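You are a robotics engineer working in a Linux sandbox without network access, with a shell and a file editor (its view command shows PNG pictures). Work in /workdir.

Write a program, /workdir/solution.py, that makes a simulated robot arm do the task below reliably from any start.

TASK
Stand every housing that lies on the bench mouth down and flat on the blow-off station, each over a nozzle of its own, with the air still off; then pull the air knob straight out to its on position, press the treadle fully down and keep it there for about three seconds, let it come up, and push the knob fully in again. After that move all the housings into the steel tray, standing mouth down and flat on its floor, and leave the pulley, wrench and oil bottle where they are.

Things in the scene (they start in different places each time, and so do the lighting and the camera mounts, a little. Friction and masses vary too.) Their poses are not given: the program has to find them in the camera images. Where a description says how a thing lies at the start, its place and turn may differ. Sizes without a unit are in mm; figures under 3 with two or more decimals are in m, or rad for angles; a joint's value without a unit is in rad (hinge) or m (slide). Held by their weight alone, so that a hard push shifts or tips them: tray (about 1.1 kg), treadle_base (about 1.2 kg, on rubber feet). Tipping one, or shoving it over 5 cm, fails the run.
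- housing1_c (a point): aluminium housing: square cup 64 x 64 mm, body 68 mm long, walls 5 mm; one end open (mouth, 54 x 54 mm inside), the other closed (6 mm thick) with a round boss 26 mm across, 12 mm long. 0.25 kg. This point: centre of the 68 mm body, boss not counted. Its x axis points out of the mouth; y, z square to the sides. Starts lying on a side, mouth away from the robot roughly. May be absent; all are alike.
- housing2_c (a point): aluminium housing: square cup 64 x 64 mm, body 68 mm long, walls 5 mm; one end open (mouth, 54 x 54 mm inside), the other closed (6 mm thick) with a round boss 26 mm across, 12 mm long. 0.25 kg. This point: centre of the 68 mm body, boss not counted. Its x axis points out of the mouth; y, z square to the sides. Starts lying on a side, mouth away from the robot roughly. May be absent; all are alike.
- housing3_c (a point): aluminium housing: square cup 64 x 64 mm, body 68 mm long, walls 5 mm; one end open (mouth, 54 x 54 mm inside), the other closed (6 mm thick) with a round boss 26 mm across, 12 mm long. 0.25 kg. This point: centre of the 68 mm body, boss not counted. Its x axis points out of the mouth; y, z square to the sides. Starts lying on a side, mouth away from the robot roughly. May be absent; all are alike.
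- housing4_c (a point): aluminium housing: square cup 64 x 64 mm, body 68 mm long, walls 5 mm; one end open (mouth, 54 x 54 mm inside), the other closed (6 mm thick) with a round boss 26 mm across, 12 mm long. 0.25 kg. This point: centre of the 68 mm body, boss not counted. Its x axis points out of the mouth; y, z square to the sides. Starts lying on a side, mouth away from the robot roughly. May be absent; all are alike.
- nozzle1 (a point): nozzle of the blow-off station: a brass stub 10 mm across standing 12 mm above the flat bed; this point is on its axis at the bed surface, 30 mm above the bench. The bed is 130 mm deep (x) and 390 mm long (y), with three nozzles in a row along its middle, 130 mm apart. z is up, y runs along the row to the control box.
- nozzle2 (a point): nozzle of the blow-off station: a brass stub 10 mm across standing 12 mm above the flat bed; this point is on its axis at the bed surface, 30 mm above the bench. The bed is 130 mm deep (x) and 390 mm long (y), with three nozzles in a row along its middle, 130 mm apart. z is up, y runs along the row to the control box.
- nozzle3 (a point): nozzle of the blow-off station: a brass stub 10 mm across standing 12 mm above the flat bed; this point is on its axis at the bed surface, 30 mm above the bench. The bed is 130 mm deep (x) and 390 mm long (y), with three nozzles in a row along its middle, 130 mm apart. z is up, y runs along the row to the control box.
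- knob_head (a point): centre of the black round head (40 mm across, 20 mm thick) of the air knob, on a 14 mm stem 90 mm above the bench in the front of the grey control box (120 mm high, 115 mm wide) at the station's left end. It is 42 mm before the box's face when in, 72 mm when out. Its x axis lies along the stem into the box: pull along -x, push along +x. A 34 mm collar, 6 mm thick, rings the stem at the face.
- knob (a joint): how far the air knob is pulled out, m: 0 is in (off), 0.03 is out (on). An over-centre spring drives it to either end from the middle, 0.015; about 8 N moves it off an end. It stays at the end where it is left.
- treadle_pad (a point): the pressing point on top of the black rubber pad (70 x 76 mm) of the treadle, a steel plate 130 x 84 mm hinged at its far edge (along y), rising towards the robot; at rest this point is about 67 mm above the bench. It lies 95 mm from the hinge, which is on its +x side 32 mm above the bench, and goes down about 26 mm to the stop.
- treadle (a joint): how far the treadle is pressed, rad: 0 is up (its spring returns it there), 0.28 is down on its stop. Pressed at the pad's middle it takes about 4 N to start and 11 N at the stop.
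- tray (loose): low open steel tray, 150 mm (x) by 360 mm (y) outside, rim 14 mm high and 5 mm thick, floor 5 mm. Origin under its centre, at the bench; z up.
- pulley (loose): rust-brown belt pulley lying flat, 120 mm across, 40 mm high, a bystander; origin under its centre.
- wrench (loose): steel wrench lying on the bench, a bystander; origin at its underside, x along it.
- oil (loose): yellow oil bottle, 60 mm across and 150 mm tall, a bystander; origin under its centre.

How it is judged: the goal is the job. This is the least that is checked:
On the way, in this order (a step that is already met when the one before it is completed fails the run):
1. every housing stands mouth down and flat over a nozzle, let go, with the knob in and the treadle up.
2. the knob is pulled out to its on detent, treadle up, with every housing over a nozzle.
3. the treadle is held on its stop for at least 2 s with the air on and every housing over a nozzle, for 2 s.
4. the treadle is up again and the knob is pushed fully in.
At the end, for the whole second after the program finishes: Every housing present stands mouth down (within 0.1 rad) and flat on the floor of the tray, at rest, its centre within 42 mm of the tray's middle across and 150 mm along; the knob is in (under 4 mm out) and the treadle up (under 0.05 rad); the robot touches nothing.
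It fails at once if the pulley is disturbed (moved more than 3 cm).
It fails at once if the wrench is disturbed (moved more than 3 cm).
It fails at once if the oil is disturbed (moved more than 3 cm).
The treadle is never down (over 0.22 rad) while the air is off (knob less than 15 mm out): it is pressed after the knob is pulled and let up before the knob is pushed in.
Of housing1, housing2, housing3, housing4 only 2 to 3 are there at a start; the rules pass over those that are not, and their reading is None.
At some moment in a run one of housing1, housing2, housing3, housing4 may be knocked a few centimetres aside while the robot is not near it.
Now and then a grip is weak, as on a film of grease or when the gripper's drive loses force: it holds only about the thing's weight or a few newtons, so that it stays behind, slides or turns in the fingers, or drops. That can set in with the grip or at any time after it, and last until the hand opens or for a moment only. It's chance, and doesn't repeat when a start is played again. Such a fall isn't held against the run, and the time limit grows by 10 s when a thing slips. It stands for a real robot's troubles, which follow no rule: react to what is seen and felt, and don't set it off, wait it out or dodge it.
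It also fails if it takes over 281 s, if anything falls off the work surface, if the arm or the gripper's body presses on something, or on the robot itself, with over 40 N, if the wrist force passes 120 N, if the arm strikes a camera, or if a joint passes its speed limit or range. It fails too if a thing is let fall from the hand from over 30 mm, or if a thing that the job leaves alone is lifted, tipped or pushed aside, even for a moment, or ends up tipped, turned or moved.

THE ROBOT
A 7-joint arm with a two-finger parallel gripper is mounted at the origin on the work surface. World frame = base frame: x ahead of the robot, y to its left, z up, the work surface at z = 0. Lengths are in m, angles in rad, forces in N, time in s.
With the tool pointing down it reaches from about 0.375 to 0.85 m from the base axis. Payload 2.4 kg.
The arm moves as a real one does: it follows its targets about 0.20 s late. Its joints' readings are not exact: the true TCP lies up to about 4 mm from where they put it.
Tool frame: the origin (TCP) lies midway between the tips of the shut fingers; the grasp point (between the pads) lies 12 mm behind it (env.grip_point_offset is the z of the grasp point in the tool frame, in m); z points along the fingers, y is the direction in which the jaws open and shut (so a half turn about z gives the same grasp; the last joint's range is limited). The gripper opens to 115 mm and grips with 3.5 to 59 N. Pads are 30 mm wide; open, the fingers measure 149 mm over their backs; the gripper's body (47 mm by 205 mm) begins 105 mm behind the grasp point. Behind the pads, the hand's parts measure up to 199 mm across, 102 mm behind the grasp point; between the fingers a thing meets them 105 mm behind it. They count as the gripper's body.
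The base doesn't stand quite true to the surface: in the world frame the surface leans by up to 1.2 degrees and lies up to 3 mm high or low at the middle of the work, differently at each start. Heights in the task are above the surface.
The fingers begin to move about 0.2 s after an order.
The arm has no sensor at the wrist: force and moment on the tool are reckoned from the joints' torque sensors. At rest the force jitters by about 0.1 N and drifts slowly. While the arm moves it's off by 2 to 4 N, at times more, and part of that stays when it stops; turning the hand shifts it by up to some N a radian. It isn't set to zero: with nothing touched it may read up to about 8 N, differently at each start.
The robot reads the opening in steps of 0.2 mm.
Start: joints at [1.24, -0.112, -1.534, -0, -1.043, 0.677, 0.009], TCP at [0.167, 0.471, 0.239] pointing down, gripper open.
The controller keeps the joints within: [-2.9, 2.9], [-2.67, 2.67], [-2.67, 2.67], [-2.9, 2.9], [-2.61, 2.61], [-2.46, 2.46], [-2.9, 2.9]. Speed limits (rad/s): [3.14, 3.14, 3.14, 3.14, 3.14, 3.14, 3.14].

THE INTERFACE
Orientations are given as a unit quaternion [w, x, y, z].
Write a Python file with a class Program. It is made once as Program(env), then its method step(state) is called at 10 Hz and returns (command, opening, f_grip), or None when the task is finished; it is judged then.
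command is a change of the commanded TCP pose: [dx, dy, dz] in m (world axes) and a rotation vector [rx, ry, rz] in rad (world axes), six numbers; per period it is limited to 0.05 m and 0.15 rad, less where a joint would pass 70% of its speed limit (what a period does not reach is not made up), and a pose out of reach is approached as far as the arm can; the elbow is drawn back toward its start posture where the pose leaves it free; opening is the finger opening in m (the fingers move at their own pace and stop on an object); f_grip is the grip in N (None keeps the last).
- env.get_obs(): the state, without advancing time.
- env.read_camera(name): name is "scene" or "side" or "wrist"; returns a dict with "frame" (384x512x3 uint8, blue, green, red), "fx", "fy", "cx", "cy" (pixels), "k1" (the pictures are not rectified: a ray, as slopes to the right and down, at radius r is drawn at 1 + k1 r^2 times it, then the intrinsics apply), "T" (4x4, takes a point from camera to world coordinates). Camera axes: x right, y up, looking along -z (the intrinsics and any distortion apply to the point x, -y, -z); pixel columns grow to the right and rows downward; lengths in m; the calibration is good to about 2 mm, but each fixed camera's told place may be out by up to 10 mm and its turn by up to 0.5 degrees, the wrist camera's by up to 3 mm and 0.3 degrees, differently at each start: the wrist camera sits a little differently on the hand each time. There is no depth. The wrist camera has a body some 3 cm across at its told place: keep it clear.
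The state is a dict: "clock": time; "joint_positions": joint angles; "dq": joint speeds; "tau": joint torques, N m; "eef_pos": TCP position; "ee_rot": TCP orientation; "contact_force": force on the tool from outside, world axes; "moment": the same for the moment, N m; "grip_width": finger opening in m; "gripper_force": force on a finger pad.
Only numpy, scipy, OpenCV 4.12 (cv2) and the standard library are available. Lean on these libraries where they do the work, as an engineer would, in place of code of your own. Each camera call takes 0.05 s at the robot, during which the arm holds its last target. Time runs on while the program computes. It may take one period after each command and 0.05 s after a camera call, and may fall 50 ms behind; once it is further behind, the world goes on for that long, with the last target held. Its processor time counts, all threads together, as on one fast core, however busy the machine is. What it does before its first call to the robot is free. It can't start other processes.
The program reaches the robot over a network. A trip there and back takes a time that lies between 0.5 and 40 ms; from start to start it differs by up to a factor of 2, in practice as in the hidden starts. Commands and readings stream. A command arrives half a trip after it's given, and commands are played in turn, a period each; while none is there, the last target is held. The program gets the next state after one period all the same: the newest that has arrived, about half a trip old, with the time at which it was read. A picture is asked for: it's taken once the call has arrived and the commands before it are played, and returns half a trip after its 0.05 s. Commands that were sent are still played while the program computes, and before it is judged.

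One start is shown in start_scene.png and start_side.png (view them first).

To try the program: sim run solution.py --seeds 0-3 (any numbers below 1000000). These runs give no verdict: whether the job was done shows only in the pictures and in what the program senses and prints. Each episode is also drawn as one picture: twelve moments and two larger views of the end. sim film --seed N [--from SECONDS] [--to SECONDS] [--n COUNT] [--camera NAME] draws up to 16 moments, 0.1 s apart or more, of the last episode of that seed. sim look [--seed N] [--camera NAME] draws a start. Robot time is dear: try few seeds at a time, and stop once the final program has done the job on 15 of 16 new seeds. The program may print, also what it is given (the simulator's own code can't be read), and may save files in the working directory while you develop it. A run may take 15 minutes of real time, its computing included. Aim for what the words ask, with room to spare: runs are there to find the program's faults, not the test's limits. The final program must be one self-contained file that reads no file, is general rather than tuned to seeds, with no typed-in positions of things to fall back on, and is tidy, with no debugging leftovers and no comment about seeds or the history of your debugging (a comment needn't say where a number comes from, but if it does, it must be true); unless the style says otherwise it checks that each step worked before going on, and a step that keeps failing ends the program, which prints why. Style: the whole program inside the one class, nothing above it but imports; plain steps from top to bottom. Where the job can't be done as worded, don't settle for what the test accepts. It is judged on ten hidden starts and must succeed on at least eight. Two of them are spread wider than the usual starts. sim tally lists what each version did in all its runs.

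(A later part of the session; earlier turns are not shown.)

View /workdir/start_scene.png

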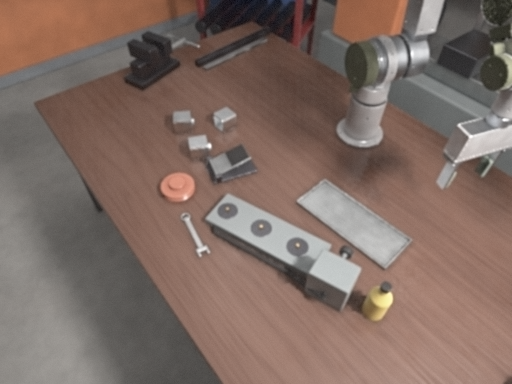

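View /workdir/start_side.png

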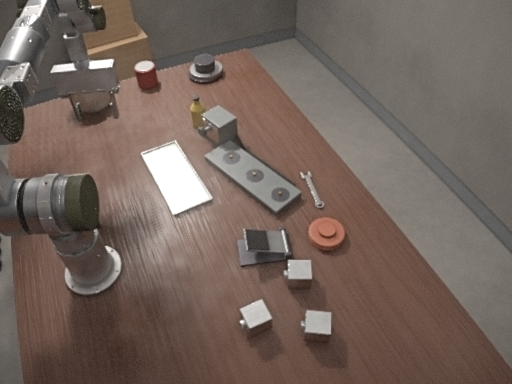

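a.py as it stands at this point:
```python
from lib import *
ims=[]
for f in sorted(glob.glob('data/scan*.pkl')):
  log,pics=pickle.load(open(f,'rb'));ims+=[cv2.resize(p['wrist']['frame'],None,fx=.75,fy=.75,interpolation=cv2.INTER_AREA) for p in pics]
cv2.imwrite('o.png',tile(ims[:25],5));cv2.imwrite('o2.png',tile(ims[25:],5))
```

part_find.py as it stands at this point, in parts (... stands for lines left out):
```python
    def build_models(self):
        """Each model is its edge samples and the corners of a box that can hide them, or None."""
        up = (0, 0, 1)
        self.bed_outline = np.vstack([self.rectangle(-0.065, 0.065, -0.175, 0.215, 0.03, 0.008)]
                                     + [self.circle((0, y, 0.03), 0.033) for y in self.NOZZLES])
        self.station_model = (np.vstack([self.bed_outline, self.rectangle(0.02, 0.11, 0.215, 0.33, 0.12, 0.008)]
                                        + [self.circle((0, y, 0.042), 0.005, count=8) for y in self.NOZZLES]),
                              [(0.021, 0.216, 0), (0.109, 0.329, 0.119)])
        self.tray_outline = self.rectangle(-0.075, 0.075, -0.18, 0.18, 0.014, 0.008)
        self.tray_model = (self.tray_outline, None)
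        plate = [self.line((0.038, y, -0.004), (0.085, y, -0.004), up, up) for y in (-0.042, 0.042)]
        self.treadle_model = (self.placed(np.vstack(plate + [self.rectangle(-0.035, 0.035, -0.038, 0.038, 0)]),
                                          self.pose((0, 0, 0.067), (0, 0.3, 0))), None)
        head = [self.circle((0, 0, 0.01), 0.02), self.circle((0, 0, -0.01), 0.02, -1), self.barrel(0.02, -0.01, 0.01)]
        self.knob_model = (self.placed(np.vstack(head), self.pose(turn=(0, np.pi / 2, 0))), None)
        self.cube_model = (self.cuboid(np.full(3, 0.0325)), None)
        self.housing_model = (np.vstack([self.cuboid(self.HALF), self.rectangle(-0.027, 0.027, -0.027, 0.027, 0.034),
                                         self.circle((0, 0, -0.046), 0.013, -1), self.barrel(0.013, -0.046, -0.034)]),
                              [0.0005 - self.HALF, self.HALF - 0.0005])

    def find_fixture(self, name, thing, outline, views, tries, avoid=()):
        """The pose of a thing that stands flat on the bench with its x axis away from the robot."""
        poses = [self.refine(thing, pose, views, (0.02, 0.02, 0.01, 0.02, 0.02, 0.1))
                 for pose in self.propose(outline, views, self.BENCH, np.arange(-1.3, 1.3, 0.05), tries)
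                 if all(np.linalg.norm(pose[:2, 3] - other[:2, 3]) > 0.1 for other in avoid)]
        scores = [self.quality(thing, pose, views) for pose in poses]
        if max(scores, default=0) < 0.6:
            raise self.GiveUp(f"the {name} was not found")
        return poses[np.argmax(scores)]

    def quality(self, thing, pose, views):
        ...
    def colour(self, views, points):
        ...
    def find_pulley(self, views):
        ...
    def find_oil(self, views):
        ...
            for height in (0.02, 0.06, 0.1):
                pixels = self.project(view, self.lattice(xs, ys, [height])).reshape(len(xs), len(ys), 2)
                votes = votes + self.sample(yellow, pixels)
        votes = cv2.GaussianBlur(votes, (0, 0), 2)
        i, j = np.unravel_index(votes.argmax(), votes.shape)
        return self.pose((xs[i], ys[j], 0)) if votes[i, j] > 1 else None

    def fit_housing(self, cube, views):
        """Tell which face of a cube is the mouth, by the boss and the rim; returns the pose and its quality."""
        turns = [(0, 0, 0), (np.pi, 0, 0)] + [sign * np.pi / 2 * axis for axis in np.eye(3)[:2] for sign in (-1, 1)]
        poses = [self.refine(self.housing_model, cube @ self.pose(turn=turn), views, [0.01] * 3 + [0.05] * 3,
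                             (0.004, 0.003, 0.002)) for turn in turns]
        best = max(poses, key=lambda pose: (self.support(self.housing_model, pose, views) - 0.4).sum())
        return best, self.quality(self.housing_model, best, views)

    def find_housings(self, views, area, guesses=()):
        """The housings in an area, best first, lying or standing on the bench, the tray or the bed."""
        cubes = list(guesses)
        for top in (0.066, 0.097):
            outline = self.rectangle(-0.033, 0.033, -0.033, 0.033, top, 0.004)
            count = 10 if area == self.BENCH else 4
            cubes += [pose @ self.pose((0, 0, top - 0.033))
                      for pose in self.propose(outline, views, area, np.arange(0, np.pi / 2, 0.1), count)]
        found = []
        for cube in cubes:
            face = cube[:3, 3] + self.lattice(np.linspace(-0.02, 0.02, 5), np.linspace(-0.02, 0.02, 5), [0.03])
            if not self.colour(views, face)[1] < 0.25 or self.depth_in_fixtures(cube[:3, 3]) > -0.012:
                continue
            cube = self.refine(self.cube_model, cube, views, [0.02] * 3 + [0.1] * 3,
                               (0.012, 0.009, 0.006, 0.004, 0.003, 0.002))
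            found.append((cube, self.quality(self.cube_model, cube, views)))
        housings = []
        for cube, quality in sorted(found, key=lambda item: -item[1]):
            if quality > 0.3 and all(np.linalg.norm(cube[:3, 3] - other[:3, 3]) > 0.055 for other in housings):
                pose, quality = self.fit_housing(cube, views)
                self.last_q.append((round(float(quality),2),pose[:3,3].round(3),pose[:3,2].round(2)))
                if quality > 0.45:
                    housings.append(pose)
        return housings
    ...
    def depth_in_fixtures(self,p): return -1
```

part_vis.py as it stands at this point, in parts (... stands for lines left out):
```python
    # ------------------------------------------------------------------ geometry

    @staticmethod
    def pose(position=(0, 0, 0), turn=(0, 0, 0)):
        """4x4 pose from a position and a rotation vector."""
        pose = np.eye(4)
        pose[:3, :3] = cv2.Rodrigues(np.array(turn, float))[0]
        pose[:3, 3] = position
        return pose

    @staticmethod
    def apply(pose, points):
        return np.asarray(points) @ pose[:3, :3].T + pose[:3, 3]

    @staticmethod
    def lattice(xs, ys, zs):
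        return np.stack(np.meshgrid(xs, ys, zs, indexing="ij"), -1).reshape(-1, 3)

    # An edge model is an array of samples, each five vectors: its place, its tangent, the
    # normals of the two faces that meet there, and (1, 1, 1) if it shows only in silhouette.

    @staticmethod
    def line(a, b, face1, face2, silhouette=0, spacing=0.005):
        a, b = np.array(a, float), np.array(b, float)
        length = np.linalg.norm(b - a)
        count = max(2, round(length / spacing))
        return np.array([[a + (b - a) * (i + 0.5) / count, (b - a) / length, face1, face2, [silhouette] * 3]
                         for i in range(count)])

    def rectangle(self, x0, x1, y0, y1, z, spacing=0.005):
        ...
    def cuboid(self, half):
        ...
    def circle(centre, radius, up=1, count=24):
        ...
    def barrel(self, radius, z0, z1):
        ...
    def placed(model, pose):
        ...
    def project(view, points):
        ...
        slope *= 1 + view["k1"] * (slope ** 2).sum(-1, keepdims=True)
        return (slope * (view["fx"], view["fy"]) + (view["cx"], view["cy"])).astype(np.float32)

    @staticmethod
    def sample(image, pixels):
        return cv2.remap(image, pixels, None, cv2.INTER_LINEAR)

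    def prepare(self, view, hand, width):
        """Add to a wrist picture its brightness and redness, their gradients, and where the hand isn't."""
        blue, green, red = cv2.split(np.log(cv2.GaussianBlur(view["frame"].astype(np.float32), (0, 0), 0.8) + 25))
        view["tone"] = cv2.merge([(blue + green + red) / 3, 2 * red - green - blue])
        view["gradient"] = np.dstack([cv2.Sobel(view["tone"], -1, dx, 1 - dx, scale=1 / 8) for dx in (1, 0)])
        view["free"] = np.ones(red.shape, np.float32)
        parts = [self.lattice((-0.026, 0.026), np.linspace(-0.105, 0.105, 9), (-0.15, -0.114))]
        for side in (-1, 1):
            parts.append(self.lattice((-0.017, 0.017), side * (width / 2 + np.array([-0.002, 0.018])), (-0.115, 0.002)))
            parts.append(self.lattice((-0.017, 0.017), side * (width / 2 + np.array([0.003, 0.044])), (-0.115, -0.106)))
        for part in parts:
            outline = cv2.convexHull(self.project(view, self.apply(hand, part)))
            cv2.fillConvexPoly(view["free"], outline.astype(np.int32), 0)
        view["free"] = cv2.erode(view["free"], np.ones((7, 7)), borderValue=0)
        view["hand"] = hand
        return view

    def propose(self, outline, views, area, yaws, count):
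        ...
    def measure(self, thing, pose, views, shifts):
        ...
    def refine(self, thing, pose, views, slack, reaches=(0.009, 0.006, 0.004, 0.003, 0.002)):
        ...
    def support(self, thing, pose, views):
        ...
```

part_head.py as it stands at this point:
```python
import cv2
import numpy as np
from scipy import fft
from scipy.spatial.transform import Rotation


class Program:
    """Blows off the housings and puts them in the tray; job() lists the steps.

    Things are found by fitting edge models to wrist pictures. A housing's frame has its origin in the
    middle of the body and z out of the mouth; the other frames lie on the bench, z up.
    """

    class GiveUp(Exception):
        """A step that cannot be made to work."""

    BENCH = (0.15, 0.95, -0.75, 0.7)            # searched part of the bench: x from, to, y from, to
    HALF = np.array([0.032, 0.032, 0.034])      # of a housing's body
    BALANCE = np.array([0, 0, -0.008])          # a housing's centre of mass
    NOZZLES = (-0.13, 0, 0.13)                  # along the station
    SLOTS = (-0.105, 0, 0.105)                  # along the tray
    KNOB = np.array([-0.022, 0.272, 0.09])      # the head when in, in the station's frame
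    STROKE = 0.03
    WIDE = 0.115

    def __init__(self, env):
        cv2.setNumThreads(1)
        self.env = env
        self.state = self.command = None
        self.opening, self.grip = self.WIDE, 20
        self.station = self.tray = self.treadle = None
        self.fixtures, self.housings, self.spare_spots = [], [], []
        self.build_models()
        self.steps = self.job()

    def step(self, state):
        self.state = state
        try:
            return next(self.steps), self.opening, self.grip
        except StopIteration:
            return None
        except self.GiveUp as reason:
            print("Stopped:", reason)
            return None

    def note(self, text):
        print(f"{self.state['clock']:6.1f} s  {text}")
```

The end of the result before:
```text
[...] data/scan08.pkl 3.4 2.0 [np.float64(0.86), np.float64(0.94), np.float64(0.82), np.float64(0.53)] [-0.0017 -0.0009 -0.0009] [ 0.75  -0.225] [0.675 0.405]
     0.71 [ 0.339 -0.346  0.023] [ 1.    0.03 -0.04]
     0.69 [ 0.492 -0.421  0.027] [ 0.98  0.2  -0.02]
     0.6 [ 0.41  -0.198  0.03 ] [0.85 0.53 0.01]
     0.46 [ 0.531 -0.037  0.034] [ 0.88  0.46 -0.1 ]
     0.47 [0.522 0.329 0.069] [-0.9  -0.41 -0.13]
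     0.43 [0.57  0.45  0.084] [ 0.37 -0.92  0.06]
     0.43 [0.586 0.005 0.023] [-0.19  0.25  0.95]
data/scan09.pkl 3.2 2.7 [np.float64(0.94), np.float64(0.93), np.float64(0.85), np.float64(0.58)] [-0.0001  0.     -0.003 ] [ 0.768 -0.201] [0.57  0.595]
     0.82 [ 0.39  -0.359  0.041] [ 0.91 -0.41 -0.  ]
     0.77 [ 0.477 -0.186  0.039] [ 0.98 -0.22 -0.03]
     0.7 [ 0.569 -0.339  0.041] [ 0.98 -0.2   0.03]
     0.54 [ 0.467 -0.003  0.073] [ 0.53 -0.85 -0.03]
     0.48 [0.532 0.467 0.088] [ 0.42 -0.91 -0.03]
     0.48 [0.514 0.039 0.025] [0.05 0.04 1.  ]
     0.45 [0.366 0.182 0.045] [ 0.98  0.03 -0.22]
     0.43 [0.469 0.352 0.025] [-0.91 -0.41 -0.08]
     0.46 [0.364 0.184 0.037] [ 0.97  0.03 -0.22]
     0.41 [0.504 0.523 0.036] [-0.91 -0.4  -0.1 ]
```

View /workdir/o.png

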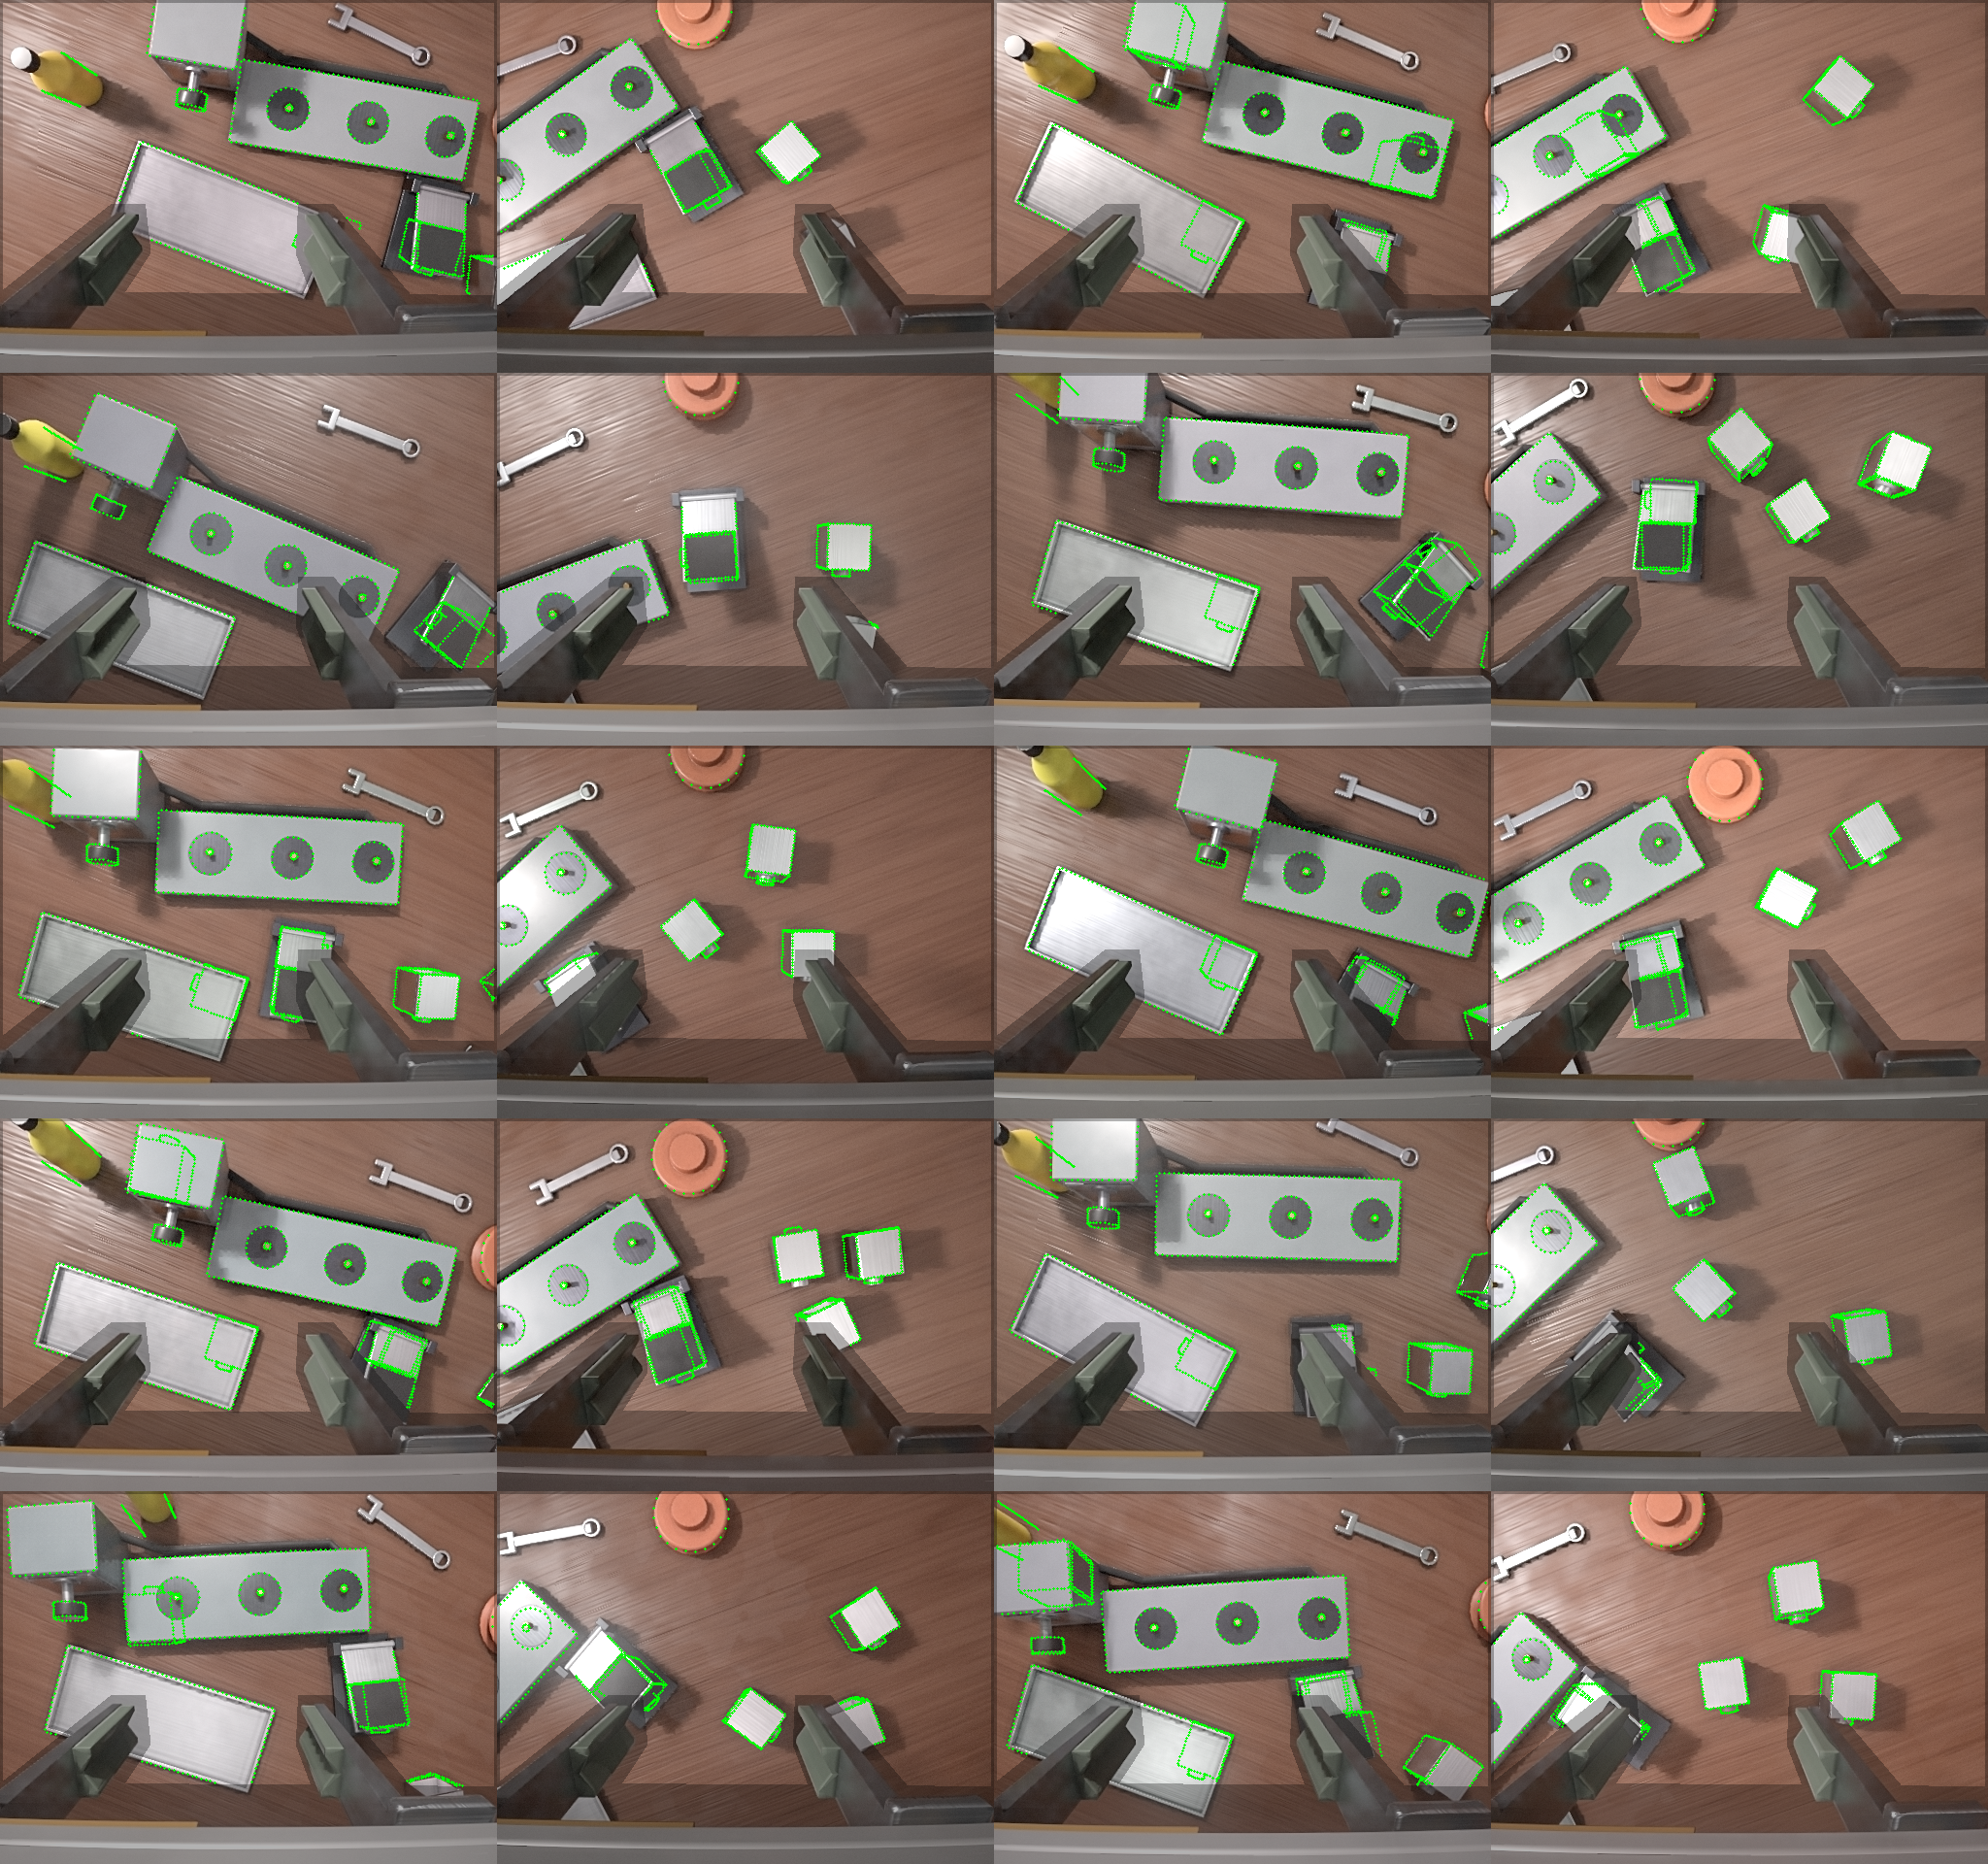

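```bash
cd /workdir; python3 - <<'E'
s=open('part_find.py').read()
a=s.index("    def fit_housing")
s=s[:a]+'''    def without_fixtures(self, view):
        """A view in which the edges of the tray and the bed are blanked, so that they don't pass for a housing's."""
        free = view["free"].copy()
        for pose, x, y0, y1, z, band in ((self.tray, 0.072, -0.177, 0.177, 0.012, 0.011),
                                         (self.station, 0.065, -0.175, 0.215, 0.03, 0.005)):
            edge = self.apply(pose, self.rectangle(-x, x, y0, y1, z, 0.02)[:, 0])
            thickness = int(band * view["fx"] / view["T"][2, 3])
            cv2.polylines(free, [self.project(view, edge).round().astype(np.int32)], True, 0, max(thickness, 2))
        return dict(view, free=free)

    def fit_housing(self, cube, views, guesses):
        """Tell by the boss and the rim which face of a cube is the mouth; a near tie goes to a guess."""
        turns = [(0, 0, 0), (np.pi, 0, 0)] + [sign * np.pi / 2 * axis for axis in np.eye(3)[:2] for sign in (-1, 1)]
        poses = [self.refine(self.housing_model, cube @ self.pose(turn=turn), views, [0.01] * 3 + [0.05] * 3,
                             (0.003, 0.002)) for turn in turns]
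        scores = [(self.support(self.housing_model, pose, views) - 0.4).sum() / len(views)
                  + 3 * any(pose[:3, 2] @ guess[:3, 2] > 0.8 and self.apart(pose, guess) < 0.03 for guess in guesses)
                  for pose in poses]
        self.trace("hyp", cube[:3, 3].round(3), np.round(sorted(scores)[::-1], 1))
        return poses[np.argmax(scores)]

    def find_cubes(self, views, area, tops, count, guesses=()):
        """Grey cubes of a housing's size in an area, best first; tops are the heights to try."""
        cubes = list(guesses)
        for top in tops:
            outline = self.rectangle(-0.033, 0.033, -0.033, 0.033, top, 0.004)
            cubes += [pose @ self.pose((0, 0, top - 0.033))
                      for pose in self.propose(outline, views, area, np.arange(0, np.pi / 2, 0.1), count)]
        fitted = []
        for cube in cubes:
            face = cube[:3, 3] + self.lattice(np.linspace(-0.02, 0.02, 5), np.linspace(-0.02, 0.02, 5), [0.03])
            if self.colour(views, face)[1] < 0.3 and self.clearance(cube[None, :3, 3], self.fixtures) > 0:
                cube = self.refine(self.cube_model, cube, views, [0.02] * 3 + [0.1] * 3,
                                   (0.012, 0.009, 0.006, 0.004, 0.003, 0.002))
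                if self.clearance(cube[None, :3, 3], self.fixtures) > 0.012:
                    fitted.append((cube, self.quality(self.cube_model, cube, views)))
        found = []
        for cube, quality in sorted(fitted, key=lambda item: -item[1]):
            if all(self.apart(cube, other) > 0.055 for other in found):
                self.trace("cube", round(quality, 2), cube[:3, 3].round(3))
                if quality > 0.42:
                    found.append(cube)
        return found

    def find_spare_spots(self, views):
        """Places of bare bench, at a handy reach, on which a housing can be laid down to be gripped afresh."""
        spots = []
        for radius, bearing, _ in self.lattice((0.52, 0.58, 0.64), np.arange(-1.05, 1, 0.1), [0]):
            spot = self.pose((radius * np.cos(bearing), radius * np.sin(bearing), 0), (0, 0, bearing))
            patch = self.apply(spot, self.lattice(np.linspace(-0.09, 0.09, 19), np.linspace(-0.09, 0.09, 19), [0]))
            pixels = [self.project(view, patch)[None] for view in views]
            redness = np.max([self.sample(view["tone"], at)[0, :, 1] * self.sample(view["free"], at)[0]
                              for view, at in zip(views, pixels)], 0)
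            under_housing = np.any([np.linalg.norm(patch - pose[:3, 3], axis=1) < 0.08 for pose in self.housings], 0)
            if np.mean((redness > 0.2) | under_housing) > 0.99:
                spots.append(spot)
        return spots
'''
s=s.replace("        self.cube_model","        self.pad_outline = self.rectangle(-0.034, 0.034, -0.038, 0.038, 0.067)\n        self.cube_model")
s=s.replace("np.arange(-1.3, 1.3, 0.05)","np.arange(-1.2, 1.21, 0.06)").replace("np.linalg.norm(pose[:2, 3] - other[:2, 3]) > 0.1","self.apart(pose, other) > 0.1")
s=s.replace("(0.02, 0.02, 0.01, 0.02, 0.02, 0.1))","(0.02, 0.02, 0.01, 0.02, 0.02, 0.1))")
open('part_find.py','w').write(s)
s=open('part_vis.py').read()
s=s.replace('''    @staticmethod
    def lattice''','''    @staticmethod
    def apart(a, b):
        """Level distance between two poses."""
        return np.linalg.norm(a[:2, 3] - b[:2, 3])

    @staticmethod
    def angle(a, b):
        return Rotation.from_matrix(a[:3, :3].T @ b[:3, :3]).magnitude()

    def raised(self, pose, height):
        return self.pose((0, 0, height)) @ pose

    @staticmethod
    def lattice''')
s=s.replace('''    def prepare(self, view, hand, width):
        """Add to a wrist picture its brightness and redness, their gradients, and where the hand isn't."""
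''','''    def picture(self):
        view = self.env.read_camera("wrist")
        return self.prepare(view, view["T"] @ np.linalg.inv(self.mount), self.state["grip_width"])

    def prepare(self, view, hand, width):
        """Add to a wrist picture its brightness and redness, their gradients, and where the hand isn't."""
''')
open('part_vis.py','w').write(s)
s=open('part_head.py').read()
s=s.replace("from scipy.spatial","from scipy.optimize import linear_sum_assignment\nfrom scipy.spatial")
s=s.replace("self.state = self.command = None","self.state = self.command = self.mount = None")
s=s.replace("self.opening, self.grip = self.WIDE, 20","self.opening, self.squeeze = self.WIDE, 40").replace("self.opening, self.grip\n","self.opening, self.squeeze\n")
s=s.replace("        self.build_models()","        self.knob_out = 0\n        self.build_models()")
s+='''    def trace(self, *a):
        pass

'''
open('part_head.py','w').write(s)
E
cat > part_job.py <<'E'
    # ------------------------------------------------------------------ the job

    def job(self):
        yield from self.survey()
        nozzles = [self.station @ self.pose((0, y, 0.03)) for y in self.NOZZLES]
        slots = [self.tray @ self.pose((0, y, 0.005)) for y in self.SLOTS]
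        for _ in range(3):
            yield from self.arrange(nozzles, 0.01)
            self.note("every housing stands over a nozzle")
            yield from self.set_knob(self.STROKE)
            blown = yield from self.all_stand_on(nozzles, 0.014)
            if blown:
                yield from self.press_treadle()
                blown = yield from self.all_stand_on(nozzles, 0.014)
            yield from self.set_knob(0)
            if blown:
                break
            self.note("a housing is off its nozzle; starting the blow-off again")
        else:
            raise self.GiveUp("the housings do not stay over the nozzles")
        yield from self.arrange(slots, 0.025)
        self.note("every housing stands in the tray")

    def survey(self):
        """Sweep the bench with the wrist camera and find everything on it."""
        self.command = self.hand()
        self.mount = np.linalg.inv(self.hand()) @ self.env.read_camera("wrist")["T"]
        views = yield from self.sweep()
        self.station = self.find_fixture("station", self.station_model, self.bed_outline, views, 2)
        self.tray = self.find_fixture("tray", self.tray_model, self.tray_outline, views, 6, [self.station])
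        self.treadle = self.find_fixture("treadle", self.treadle_model, self.pad_outline, views, 8)
        self.fixtures = self.fixture_boxes(self.find_pulley(views), self.find_oil(views))
        bare = [self.without_fixtures(view) for view in views]
        cubes = [cube for cube in self.find_cubes(bare, self.BENCH, [0.065], 10)
                 if cube[2, 3] < 0.05 and self.clearance(cube[None, :3, 3] + (0, 0, -0.025), self.fixtures[1:]) > 0.02]
        self.housings = [self.fit_housing(cube, bare, []) for cube in cubes[:3]]
        if len(self.housings) < 2:
            raise self.GiveUp("fewer than two housings were found")
        self.spare_spots = self.find_spare_spots(views)
        self.note(f"found {len(self.housings)} housings")

    def arrange(self, seats, tolerance):
        """Stand every housing mouth down on a seat of its own, going by what is seen after each move."""
        for _ in range(14):
            astray = [i for i, pose in enumerate(self.housings) if not self.stands_on(pose, seats, tolerance)]
            if not astray:
                if (yield from self.all_stand_on(seats, tolerance)):
                    return
                continue
            index = min(astray, key=lambda i: self.plan(i, seats)[0])
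            if (yield from self.look_at(index)) and not self.stands_on(self.housings[index], seats, tolerance):
                yield from self.transfer(index, seats)
        raise self.GiveUp("the housings could not be put in place")

    def stands_on(self, housing, seats, tolerance):
        return any(self.apart(housing, seat) < tolerance and housing[:3, 2] @ seat[:3, 2] < -np.cos(0.09)
                   and abs(housing[2, 3] - seat[2, 3] - self.HALF[2]) < 0.012 for seat in seats)

    def all_stand_on(self, seats, tolerance):
        """Look along the seats, and closely at any housing that does not seem to be on one."""
        middle = np.mean([pose[:3, 3] for pose in self.housings], 0)
        views = yield from self.look_around(middle, [(-0.1, 0.07, 0.36, 0.4), (-0.1, -0.07, 0.36, 0.4)])
        views = [self.without_fixtures(view) for view in views]
        for index, expected in enumerate(self.housings):
            pose = self.refine(self.housing_model, expected, views, [0.01] * 3 + [0.02, 0.02, 0.1])
            self.trace("check", round(self.quality(self.housing_model, pose, views), 2), (np.linalg.inv(expected) @ pose)[:3, 3].round(4), round(self.angle(expected, pose), 3))
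            if self.quality(self.housing_model, pose, views) > 0.45 and self.stands_on(pose, seats, tolerance):
                self.housings[index] = pose
            else:
                yield from self.look_at(index)
        return all(self.stands_on(pose, seats, tolerance) for pose in self.housings)

    def look_at(self, index):
        """Measure a housing and its neighbours from close by; if it is gone, search the bench and return False."""
        centre = self.housings[index][:3, 3]
        views = yield from self.look_around(centre, [(-0.09, 0.1, 0.3, 0.35), (0.1, 0, 0.32, 0), (-0.09, -0.1, 0.3, 0.35)])
        views = [self.without_fixtures(view) for view in views]
        near = [pose for pose in self.housings if self.apart(pose, self.housings[index]) < 0.15]
        area = (centre[0] - 0.15, centre[0] + 0.15, centre[1] - 0.15, centre[1] + 0.15)
        cubes = self.find_cubes(views, area, (0.067, 0.097), 3, near)
        matches = self.match(cubes, 0.17)
        for i, cube in matches.items():
            if i == index or self.apart(cube, self.housings[i]) > 0.008:
                self.housings[i] = self.fit_housing(cube, views, near)
        if index in matches:
            return True
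        self.note("a housing is not where it was; searching the bench")
        views = [self.without_fixtures(view) for view in (yield from self.sweep())]
        cubes = self.find_cubes(views, self.BENCH, (0.067, 0.082, 0.097), 8, self.housings)[:len(self.housings)]
        for i, cube in self.match(cubes, 2).items():
            self.housings[i] = self.fit_housing(cube, views, self.housings)
        return False

    def match(self, cubes, within):
        """Which cube is which of the known housings, by the least distance."""
        distance = np.array([[min(self.apart(pose, cube), within) for cube in cubes] for pose in self.housings])
        return {i: cubes[j] for i, j in zip(*linear_sum_assignment(np.sqrt(distance))) if distance[i, j] < within}

    def transfer(self, index, seats):
        """Take a housing to a seat, or to a spare spot from where that is easier; note where it should be now."""
        _, pick, opening, place = self.plan(index, seats)
        if pick is None:
            raise self.GiveUp("a housing lies out of reach")
        others = self.obstacles(index)
        grip = np.linalg.inv(pick) @ self.housings[index]
        self.trace("plan", round(_, 2), opening, self.housings[index][:3, 3], self.housings[index][:3, 2], self.posture(pick), self.posture(place), (place @ grip)[:3, 2])

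        self.opening = opening
        yield from self.travel(self.raised(pick, 0.06), self.obstacles())
        if (yield from self.feel(pick, 0.07, 14)):
            self.note("the fingers met something on the way down")
            return
        yield from self.settle(pick)
        yield from self.set_fingers(0)
        if not 0.058 < self.state["grip_width"] < 0.074:
            self.note("the grip missed")
            yield from self.set_fingers(opening)
            return
        seen = self.in_hand(grip)
        self.trace("inhand", (seen - grip)[:3, 3].round(4), round(self.angle(seen, grip), 3))

        yield from self.move(self.raised(pick, 0.025), 0.12)
        yield from self.wait(0.3)
        slip = self.slip(seen)
        if slip is not None and self.holding():
            self.note("the housing slips; putting it back")
            yield from self.feel(pick, 0.03, 7)
        elif self.holding():
            yield from self.travel(self.raised(place, 0.03), others, grip)
            slip = self.slip(seen)
            if slip is not None and self.holding():
                self.note("the housing has moved in the fingers")
                grip = slip @ grip
                place = self.best_place(grip, self.rests(index, seats), others, opening)[1]
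                if place is None:
                    place = self.command.copy()
                    place[2, 3] -= 0.03
                yield from self.travel(self.raised(place, 0.03), others, grip)
            if self.holding():
                yield from self.feel(self.raised(place, -0.009), 0.025, 6)
        self.housings[index] = self.hand() @ grip
        self.trace("released", self.housings[index][:3, 3], ((self.hand() - place)[:3, 3]).round(4), self.state["grip_width"])
        dropped = not self.holding()
        yield from self.set_fingers(opening)
        if dropped:
            self.note("the housing got out of the fingers")
            self.housings[index][2, 3] = 0.04
        if dropped or slip is not None:
            yield from self.look_at(index)

    def holding(self):
        return self.state["grip_width"] > 0.056

    def in_hand(self, grip):
        """The pose of the held housing in the tool frame, fitted from a guess."""
        view = self.picture()
        pose = self.refine(self.housing_model, view["hand"] @ grip, [view], [0.003] * 3 + [0.03] * 3,
                           (0.006, 0.004, 0.003, 0.002, 0.001))
        return np.linalg.inv(view["hand"]) @ pose

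    def slip(self, seen):
        """How the held housing has moved in the tool frame since it was seen, or None if it hasn't."""
        view = self.picture()
        jaw = np.abs(seen[1, :3])
        slack = np.r_[0.01 * (1 - jaw) + 0.0003, 0.15 * jaw + 0.002]
        start = view["hand"] @ seen
        fits = [self.refine(self.housing_model, start, [view], slack / 3, (0.003, 0.002, 0.001))]
        scores = [self.quality(self.housing_model, fits[0], [view]) + 0.08]
        self.trace("slip0", round(scores[0] - .08, 2), (np.linalg.inv(view["hand"]) @ fits[0] - seen)[:3, 3].round(4), round(self.angle(fits[0], start), 3))
        if scores[0] < 0.6:
            for x, z, turn in self.lattice(np.linspace(-0.024, 0.024, 5), (-0.012, 0, 0.012, 0.024), (-0.4, 0, 0.4)):
                guess = self.pose(turn=(0, turn, 0)) @ seen
                guess[:3, 3] += (x, 0, z)
                fits.append(self.refine(self.housing_model, view["hand"] @ guess, [view], slack,
                                        (0.009, 0.006, 0.004, 0.002, 0.001)))
                scores.append(self.quality(self.housing_model, fits[-1], [view]))
        now = np.linalg.inv(view["hand"]) @ fits[np.argmax(scores)]
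        self.trace("slip", round(max(scores), 2), (now - seen)[:3, 3].round(4), round(self.angle(now, seen), 3))
        if np.linalg.norm((now - seen)[:3, 3]) < 0.005 and self.angle(now, seen) < 0.08:
            return None
        return now @ np.linalg.inv(seen)

    def set_knob(self, out):
        """Pull or push the knob along its stem until it is seen at the wanted end."""
        for attempt in range(5):
            head = yield from self.look_at_knob()
            if self.knob_out == out:
                self.note("the air is on" if out else "the air is off")
                return
            if attempt == 4:
                raise self.GiveUp("the knob does not move")
            grasp = head @ self.pose(turn=(0, np.pi, 0)) @ self.pose((0, 0, -self.env.grip_point_offset))
            self.opening = 0.064
            yield from self.travel(self.raised(grasp, 0.045), self.obstacles())
            if not (yield from self.feel(grasp, 0.07, 14)):
                yield from self.settle(grasp)
                yield from self.set_fingers(0)
                stroke = 1.1 * (self.knob_out - out) * head[:3, 0]
                yield from self.feel(self.pose(stroke) @ grasp, 0.025, 22)
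            yield from self.set_fingers(0.064)
            yield from self.move(self.raised(self.command, 0.06))

    def look_at_knob(self):
        """Note at which end the knob is and return the pose of its head."""
        ends = {out: self.station @ self.pose(self.KNOB - (out, 0, 0)) for out in (0, self.STROKE)}
        for _ in range(3):
            views = yield from self.look_around(ends[0][:3, 3], [(-0.04, -0.05, 0.29, 0.25), (-0.04, 0.05, 0.29, 0.25)])
            heads = {out: self.refine(self.knob_model, pose, views, [0.005] * 3 + [0.001] * 3, (0.006, 0.004, 0.003, 0.002))
                     for out, pose in ends.items()}
            scores = {out: self.quality(self.knob_model, pose, views) for out, pose in heads.items()}
            self.trace("knob", scores, [(np.linalg.inv(ends[o]) @ heads[o])[:3, 3].round(4) for o in ends])
            if max(scores.values()) > min(scores.values()) + 0.1:
                self.knob_out = max(scores, key=scores.get)
                return heads[self.knob_out]
        raise self.GiveUp("the knob's position can't be made out")

    def press_treadle(self):
        """Follow the pad down with the shut fingers, lean on the stop for three seconds, and let it up."""
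        above = self.treadle @ self.pose((0.012, 0, 0.09), (0, np.pi, 0))
        down = self.treadle[:3, :3] @ (-0.2, 0, -0.98)
        self.opening = 0
        yield from self.travel(above, self.obstacles())
        unloaded, depth, held = self.state["contact_force"], 0, 0
        for _ in range(120):
            force = (self.state["contact_force"] - unloaded)[2]
            height = self.apply(np.linalg.inv(self.treadle), self.state["eef_pos"])[2]
            held = held + 0.1 if force > 17 and height < 0.052 else 0
            if held > 3.05 or height < 0.025:
                break
            depth += np.clip((23 - force) * 0.00012, -0.001, 0.002)
            yield self.aim(self.pose(depth * down) @ above)
        self.trace("treadle", force, height, depth)
        yield from self.move(above, 0.08)
        yield from self.move(self.raised(above, 0.03))
        if held < 3.05:
            raise self.GiveUp("the treadle's stop was not felt")
        self.note("the treadle was held on its stop for 3 s")

    # ------------------------------------------------------------------ planning

    def box(self, frame, centre, half, radius=0):
        """An obstacle: a box whose upright edges are grown by a radius, so that it can be a cylinder too."""
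        return np.linalg.inv(frame @ self.pose(centre)), np.array(half), radius

    def fixture_boxes(self, pulley, oil):
        boxes = [self.box(np.eye(4), (0, 0, -0.1), (2, 2, 0.1)),
                 self.box(self.station, (0, 0.02, 0), (0.065, 0.195, 0.03)),
                 self.box(self.station, (0.065, 0.272, 0), (0.045, 0.058, 0.12)),
                 self.box(self.station, (-0.021, 0.272, 0), (0.041, 0.02, 0.11)),
                 self.box(self.treadle, (0.035, 0, 0), (0.082, 0.05, 0.015)),
                 self.box(self.treadle, (0.09, 0, 0), (0.012, 0.057, 0.045)),
                 self.box(self.treadle @ self.pose((0, 0, 0.067), (0, 0.3, 0)), (0.032, 0, -0.03), (0.068, 0.042, 0.03)),
                 self.box(self.tray, (0, 0, 0), (0.075, 0.18, 0.005))]
        boxes += [self.box(self.station, (0, y, 0), (0, 0, 0.042), 0.005) for y in self.NOZZLES]
        for side in (-1, 1):
            boxes.append(self.box(self.tray, (side * 0.0725, 0, 0), (0.0025, 0.18, 0.014)))
            boxes.append(self.box(self.tray, (0, side * 0.1775, 0), (0.075, 0.0025, 0.014)))
        if pulley is not None:
            boxes.append(self.box(pulley, (0, 0, 0), (0, 0, 0.04), 0.064))
        if oil is not None:
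            boxes.append(self.box(oil, (0, 0, 0), (0, 0, 0.155), 0.04))
        return boxes

    def obstacles(self, but=None):
        boxes = list(self.fixtures)
        for index, pose in enumerate(self.housings):
            if index != but:
                boxes += [self.box(pose, (0, 0, 0), self.HALF), self.box(pose, (0, 0, -0.04), (0, 0, 0.006), 0.013)]
        return boxes

    @staticmethod
    def clearance(points, boxes):
        """The least distance from the points to the boxes, negative inside one."""
        inverse, half, radius = (np.array(column) for column in zip(*boxes))
        beyond = np.abs(inverse[:, :3, :3] @ points.T + inverse[:, :3, 3:]) - half[..., None]
        x, y, z = beyond.transpose(1, 0, 2)
        side = np.hypot(np.maximum(x, 0), np.maximum(y, 0)) + np.minimum(np.maximum(x, y), 0) - radius[:, None]
        return (np.hypot(np.maximum(side, 0), np.maximum(z, 0)) + np.minimum(np.maximum(side, z), 0)).min()

    def hand_points(self, opening):
        """Points on the fingers, their carriers, the gripper's body, the wrist and the camera, in the tool frame."""
        sides = np.array([-1, 1])
        across = np.linspace(-0.015, 0.015, 4)
        return np.vstack([
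            self.lattice(across, sides * (opening / 2 + 0.017), np.linspace(0, -0.1, 9)),
            self.lattice(across, sides * opening / 2, [0]),
            self.lattice(sides * 0.015, sides * (opening / 2 + 0.042), [-0.105]),
            self.lattice(sides * 0.024, np.linspace(-0.103, 0.103, 11), (-0.116, -0.15, -0.18)),
            self.circle((0, 0, -0.2), 0.045, count=8)[:, 0], self.circle((0, 0, -0.27), 0.05, count=8)[:, 0],
            self.lattice(*[(-0.025, 0, 0.025)] * 3) + self.mount[:3, 3]])

    @staticmethod
    def posture(hands):
        """Hand poses as the arm feels them, seen along their bearing from the base.

        Returns the lean from pointing down, as a rotation vector, and the spin about the vertical.
        """
        bearing = np.arctan2(hands[..., 1, 3], hands[..., 0, 3])[..., None]
        turn = (Rotation.from_rotvec(-bearing * (0, 0, 1)) * Rotation.from_matrix(hands[..., :3, :3])
                * Rotation.from_rotvec((0, np.pi, 0)))
        quaternion = turn.as_quat(canonical=True)
        spin = 2 * np.arctan2(quaternion[..., 2:3], quaternion[..., 3:])
        return (turn * Rotation.from_rotvec(-spin * (0, 0, 1))).as_rotvec(), spin[..., 0]

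    def hand_at(self, position, lean, spin):
        bearing = np.arctan2(position[1], position[0])
        return (self.pose(position, (0, 0, bearing)) @ self.pose(turn=lean) @ self.pose(turn=(0, 0, spin))
                @ self.pose(turn=(0, np.pi, 0)))

    def strain(self, hands):
        """How awkward hand poses are for the arm; infinite where it should not go."""
        lean, spin = self.posture(hands)
        tilt = np.linalg.norm(lean, axis=1)
        wrist = np.linalg.norm(hands[:, :2, 3] - 0.37 * hands[:, :2, 2], axis=1)
        last_joint = np.abs(spin + 1.1 * np.tanh(3.5 * lean[:, 0]))
        cost = tilt ** 2 + 0.1 * last_joint + (np.maximum(0.38 - wrist, 0) / 0.08) ** 2 + 10 * np.maximum(wrist - 0.72, 0)
        possible = (tilt < 1.15) & (wrist > 0.26) & (wrist < 0.82) & (last_joint < 2.4) & (np.abs(spin) < 2.9)
        return np.where(possible, cost, np.inf)

    def crowding(self, hand, points, obstacles):
        room = self.clearance(self.apply(hand, points), obstacles)
        return (max(0.014 - room, 0) / 0.006) ** 2 + 10 * (room < 0.001)

    def grasps(self, housing):
        """Hand poses for gripping a housing, with what each costs."""
        def grasp(point, jaw, approach):
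            local = np.eye(4)
            local[:3] = np.c_[np.cross(jaw, approach), jaw, approach, point - self.env.grip_point_offset * approach]
            return housing @ local

        x, y, z = np.eye(3)
        up = housing[2, :3]
        options = []
        for jaw in (x, -x, y, -y):
            for angle in np.arange(48) * np.pi / 24:
                approach = np.cos(angle) * z + np.sin(angle) * np.cross(jaw, z)
                if approach @ up < -0.4 and abs(jaw @ up) < 0.75:
                    options.append((grasp(self.BALANCE, jaw, approach), 0))
                    options.append((grasp(self.BALANCE + 0.018 * (up - jaw * (jaw @ up)), jaw, approach), 1.5))
            if jaw @ up > 0.9:      # a housing hemmed in at the sides can be had by the ends of its top wall
                options += [(grasp(0.028 * jaw, end, -jaw), 2) for end in (z, -z)]
        return options

    def rests(self, index, seats):
        """Poses in which a housing may be let go, with what each costs: on a free seat, or on a spare spot."""
        others = self.obstacles(index)
        free = [seat for seat in seats
                if all(self.apart(seat, pose) > 0.075 for i, pose in enumerate(self.housings) if i != index)]
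        if len(self.housings) < len(seats) and len(free) > 1 and free[0] is seats[0]:
            free = free[1:] + free[:1]
        options = [(seat @ self.pose((0, 0, self.HALF[2]), (0, 0, yaw)) @ self.pose(turn=(np.pi, 0, 0)),
                    0.7 * rank + 0.3 * abs(np.sin(2 * yaw)))
                   for rank, seat in enumerate(free) for yaw in np.arange(48) * np.pi / 24]
        spots = [spot for spot in self.spare_spots if self.clearance(spot[None, :3, 3] + (0, 0, 0.01), others[1:]) > 0.08]
        for spot in sorted(spots, key=lambda spot: self.apart(spot, self.housings[index]))[:2]:
            for yaw, roll, _ in self.lattice(np.linspace(-np.pi, np.pi, 13), np.arange(4) * np.pi / 2, [0]):
                lying = self.pose((0, 0, self.HALF[0]), (0, 0, yaw)) @ self.pose(turn=(0, np.pi / 2, 0))
                options.append((spot @ lying @ self.pose(turn=(0, 0, roll)), 10 + 3 * max(abs(yaw) - 0.6, 0)))
        return np.array([pose for pose, _ in options]), np.array([cost for _, cost in options])

    def best_place(self, grip, rests, obstacles, opening, limit=np.inf):
        """The cost and the hand pose of the best way to put down a housing held in a given grip."""
        hands = rests[0] @ np.linalg.inv(grip)
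        costs = rests[1] + self.strain(hands)
        points = self.hand_points(opening)
        best = (limit, None)
        for i in np.argsort(costs):
            if costs[i] >= best[0]:
                break
            cost = costs[i] + self.crowding(hands[i], points, obstacles)
            if cost < best[0]:
                best = (cost, hands[i])
        return best

    def plan(self, index, seats):
        """The cheapest transfer of a housing: its cost, the gripping pose, the opening and the placing pose."""
        housing, obstacles, rests = self.housings[index], self.obstacles(index), self.rests(index, seats)
        hands, costs = (np.array(column) for column in zip(*self.grasps(housing)))
        costs = costs + self.strain(hands)
        picks = []
        for opening, extra in ((0.09, 0), (0.078, 1.2)):
            points = self.hand_points(opening)
            picks += [(cost + extra + self.crowding(hand, points, obstacles), hand, opening)
                      for hand, cost in zip(hands, costs) if cost < np.inf]
        best = (np.inf, None, None, None)
        for cost, hand, opening in sorted(picks, key=lambda pick: pick[0]):
            if cost >= best[0]:
                break
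            rest, place = self.best_place(np.linalg.inv(hand) @ housing, rests, obstacles, opening, best[0] - cost)
            if place is not None:
                best = (cost + rest, hand, opening, place)
        return best

    # ------------------------------------------------------------------ motion

    def hand(self):
        """The measured pose of the tool."""
        turn = Rotation.from_quat(self.state["ee_rot"], scalar_first=True)
        return self.pose(self.state["eef_pos"], turn.as_rotvec())

    def aim(self, pose):
        """The command that takes the commanded pose to a new one."""
        turn = Rotation.from_matrix(pose[:3, :3] @ self.command[:3, :3].T).as_rotvec()
        change = np.r_[pose[:3, 3] - self.command[:3, 3], turn]
        self.command = pose
        return change

    def wait(self, seconds):
        for _ in range(round(seconds * 10)):
            yield np.zeros(6)

    def path(self, start, goal, shares):
        """Poses on the straight line between two, with the hand turning the way that the wrist's range allows."""
        (lean0, spin0), (lean1, spin1) = self.posture(start), self.posture(goal)
        return [self.hand_at(start[:3, 3] + u * (goal - start)[:3, 3], lean0 + u * (lean1 - lean0),
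                             spin0 + u * (spin1 - spin0)) for u in shares]

    def move(self, goal, speed=0.35):
        """Go straight to a pose at a mean speed; a held housing that gets away cuts the move short."""
        (lean0, spin0), (lean1, spin1) = self.posture(self.command), self.posture(goal)
        distance = np.linalg.norm((goal - self.command)[:3, 3])
        turn = np.linalg.norm(np.r_[lean1[:2] - lean0[:2], spin1 - spin0]) + self.apart(self.command, goal)
        count = int(10 * max(distance / speed, 1.9 * np.sqrt(distance), turn / 0.9, 0.8 * np.sqrt(turn))) + 1
        carrying = self.opening == 0 and self.holding()
        for pose in self.path(self.command, goal, (1 - np.cos(np.pi * np.arange(1, count + 1) / count)) / 2):
            if carrying and not self.holding():
                return
            yield self.aim(pose)

    def come_to_rest(self):
        yield from self.wait(0.3)
        for _ in range(12):
            if np.abs(self.state["dq"]).max() < 0.05:
                return
            yield from self.wait(0.1)

    def settle(self, goal):
        """Come to rest, and make up what the arm has fallen short of a pose."""
        for _ in range(4):
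            yield from self.come_to_rest()
            hand = self.hand()
            if np.linalg.norm((goal - hand)[:3, 3]) < 0.0015 and self.angle(goal, hand) < 0.012:
                return
            self.trace("settle", (goal - hand)[:3, 3].round(4), round(self.angle(goal, hand), 3), self.state["joint_positions"].round(2))
            self.command = hand
            yield from self.move(goal)

    def travel(self, goal, obstacles, grip=None, exact=True):
        """Go up, across and down to a pose, no higher than is needed to clear the obstacles."""
        points = self.hand_points(max(self.state["grip_width"], self.opening))
        if grip is not None:
            body = self.lattice(*np.linspace(-self.HALF, self.HALF, 3).T)
            points = np.vstack([points, self.apply(grip, np.vstack([body, (0, 0, -0.046)]))])
        height = min(self.command[2, 3], goal[2, 3])
        while True:
            start, end = (self.raised(pose, max(height - pose[2, 3], 0)) for pose in (self.command, goal))
            swept = np.vstack([self.apply(pose, points) for pose in self.path(start, end, np.linspace(0, 1, 14))])
            lacking = 0.017 - self.clearance(swept, obstacles)
            if lacking < 0 or height > 0.25:
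                break
            height += max(lacking, 0.012)
        for pose in (start, end, goal):
            if not np.allclose(pose, self.command, atol=1e-3):
                yield from self.move(pose, 0.3)
            if grip is not None and not self.holding():
                return
        yield from self.settle(goal) if exact else self.come_to_rest()

    def feel(self, goal, speed, limit):
        """Creep towards a pose and stop at a force against the motion; returns whether there was one."""
        start, unloaded = self.command, self.state["contact_force"]
        way = (goal - start)[:3, 3]
        count = int(10 * np.linalg.norm(way) / speed) + 1
        for pose in self.path(start, goal, np.minimum(np.arange(1, count + 4) / count, 1)):
            yield self.aim(pose)
            if (unloaded - self.state["contact_force"]) @ way > limit * np.linalg.norm(way):
                yield self.aim(self.pose((self.hand() - pose)[:3, 3]) @ pose)
                yield from self.wait(0.2)
                return True
        return False

    def set_fingers(self, opening):
        self.opening = opening
        yield from self.wait(0.4)
        for _ in range(20):
            width = self.state["grip_width"]
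            yield from self.wait(0.1)
            if abs(self.state["grip_width"] - width) < 0.0005:
                return

    def look_around(self, centre, stands):
        """Pictures of a point; a stand is the camera's offset (outwards, left, up) and the hand's outward tilt."""
        bearing = np.arctan2(centre[1], centre[0])
        goals = []
        for *offset, tilt in stands:
            goal = self.pose(centre, (0, 0, bearing)) @ self.pose(offset, (0, np.pi - tilt, 0))
            goals.append(goal @ self.pose(-self.mount[:3, 3]))
        if self.apart(goals[-1], self.command) < self.apart(goals[0], self.command):
            goals.reverse()
        views = []
        obstacles = self.obstacles()
        for goal in goals:
            while self.clearance(self.apply(goal, self.hand_points(self.WIDE)), obstacles) < 0.03:
                goal = self.raised(goal, 0.01)
            if self.command[2, 3] < 0.13:
                yield from self.move(self.raised(self.command, 0.06))
            self.opening = self.WIDE
            yield from self.travel(goal, obstacles, exact=False)
            views.append(self.picture())
        return views

    def sweep(self):
        """Pictures of the whole bench from high above."""
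        bearings = np.linspace(0.8, -0.8, 5) * (1 if self.command[1, 3] > 0 else -1)
        yield from self.move(self.raised(self.command, max(0.22 - self.command[2, 3], 0)))
        self.opening = self.WIDE
        views = []
        for bearing in bearings:
            yield from self.move(self.hand_at((0.49 * np.cos(bearing), 0.49 * np.sin(bearing), 0.31), (0, -0.18, 0), 0))
            yield from self.come_to_rest()
            views.append(self.picture())
        return views

E
sed -i 's/NOZZLES = (-0.13, 0, 0.13)   /NOZZLES = (0.13, 0, -0.13)   /; s/SLOTS = (-0.105, 0, 0.105)/SLOTS = (0.105, 0, -0.105)/' part_head.py
cat part_head.py part_job.py part_find.py > work.py; echo >> work.py; cat part_vis.py >> work.py
cat > hooks.py <<'E'


import pickle, os, time as _t
np.set_printoptions(precision=3, suppress=True, linewidth=200)
_Base = Program
class Program(_Base):
    def __init__(s, env):
        s.log=[]; s.pics=[]; s.lines=[]; s.ev=[]
        super().__init__(env)
    def trace(s,*a):
        s.lines.append('%6.1f [%d] '%(s.state['clock'],len(s.pics))+' '.join(str(x) for x in a))
    def note(s,t):
        super().note(t); s.trace('NOTE',t)
    def picture(s):
        v=super().picture()
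        s.pics.append(({k:v[k] for k in ('frame','fx','fy','cx','cy','k1','T')},v['hand'],s.state['grip_width'],s.state['clock'],[h.copy() for h in s.housings]))
        return v
    def step(s,st):
        try: r=super().step(st)
        except Exception:
            import traceback; print(traceback.format_exc()); r=None
        s.log.append((st,s.command,s.opening))
        if r is None or (st['clock']>275 and not s.ev):
            s.ev=[1]
            name='%04d'%(int(abs(s.station[0,3]*1e6))%10000 if s.station is not None else 0)
            print('log',name)
            pickle.dump(dict(log=s.log,pics=s.pics,**{k:getattr(s,k) for k in ('station','tray','treadle','fixtures','housings','spare_spots','mount')}),open('/workdir/data/run%s.pkl'%name,'wb'))
            open('/workdir/data/run%s.txt'%name,'w').write('\n'.join(s.lines)+'\n')
        return r
E
cat > run.sh <<'E'
cat work.py hooks.py > dev.py; sim run dev.py --seeds $1
E
bash run.sh 1; cat data/run*.txt
```

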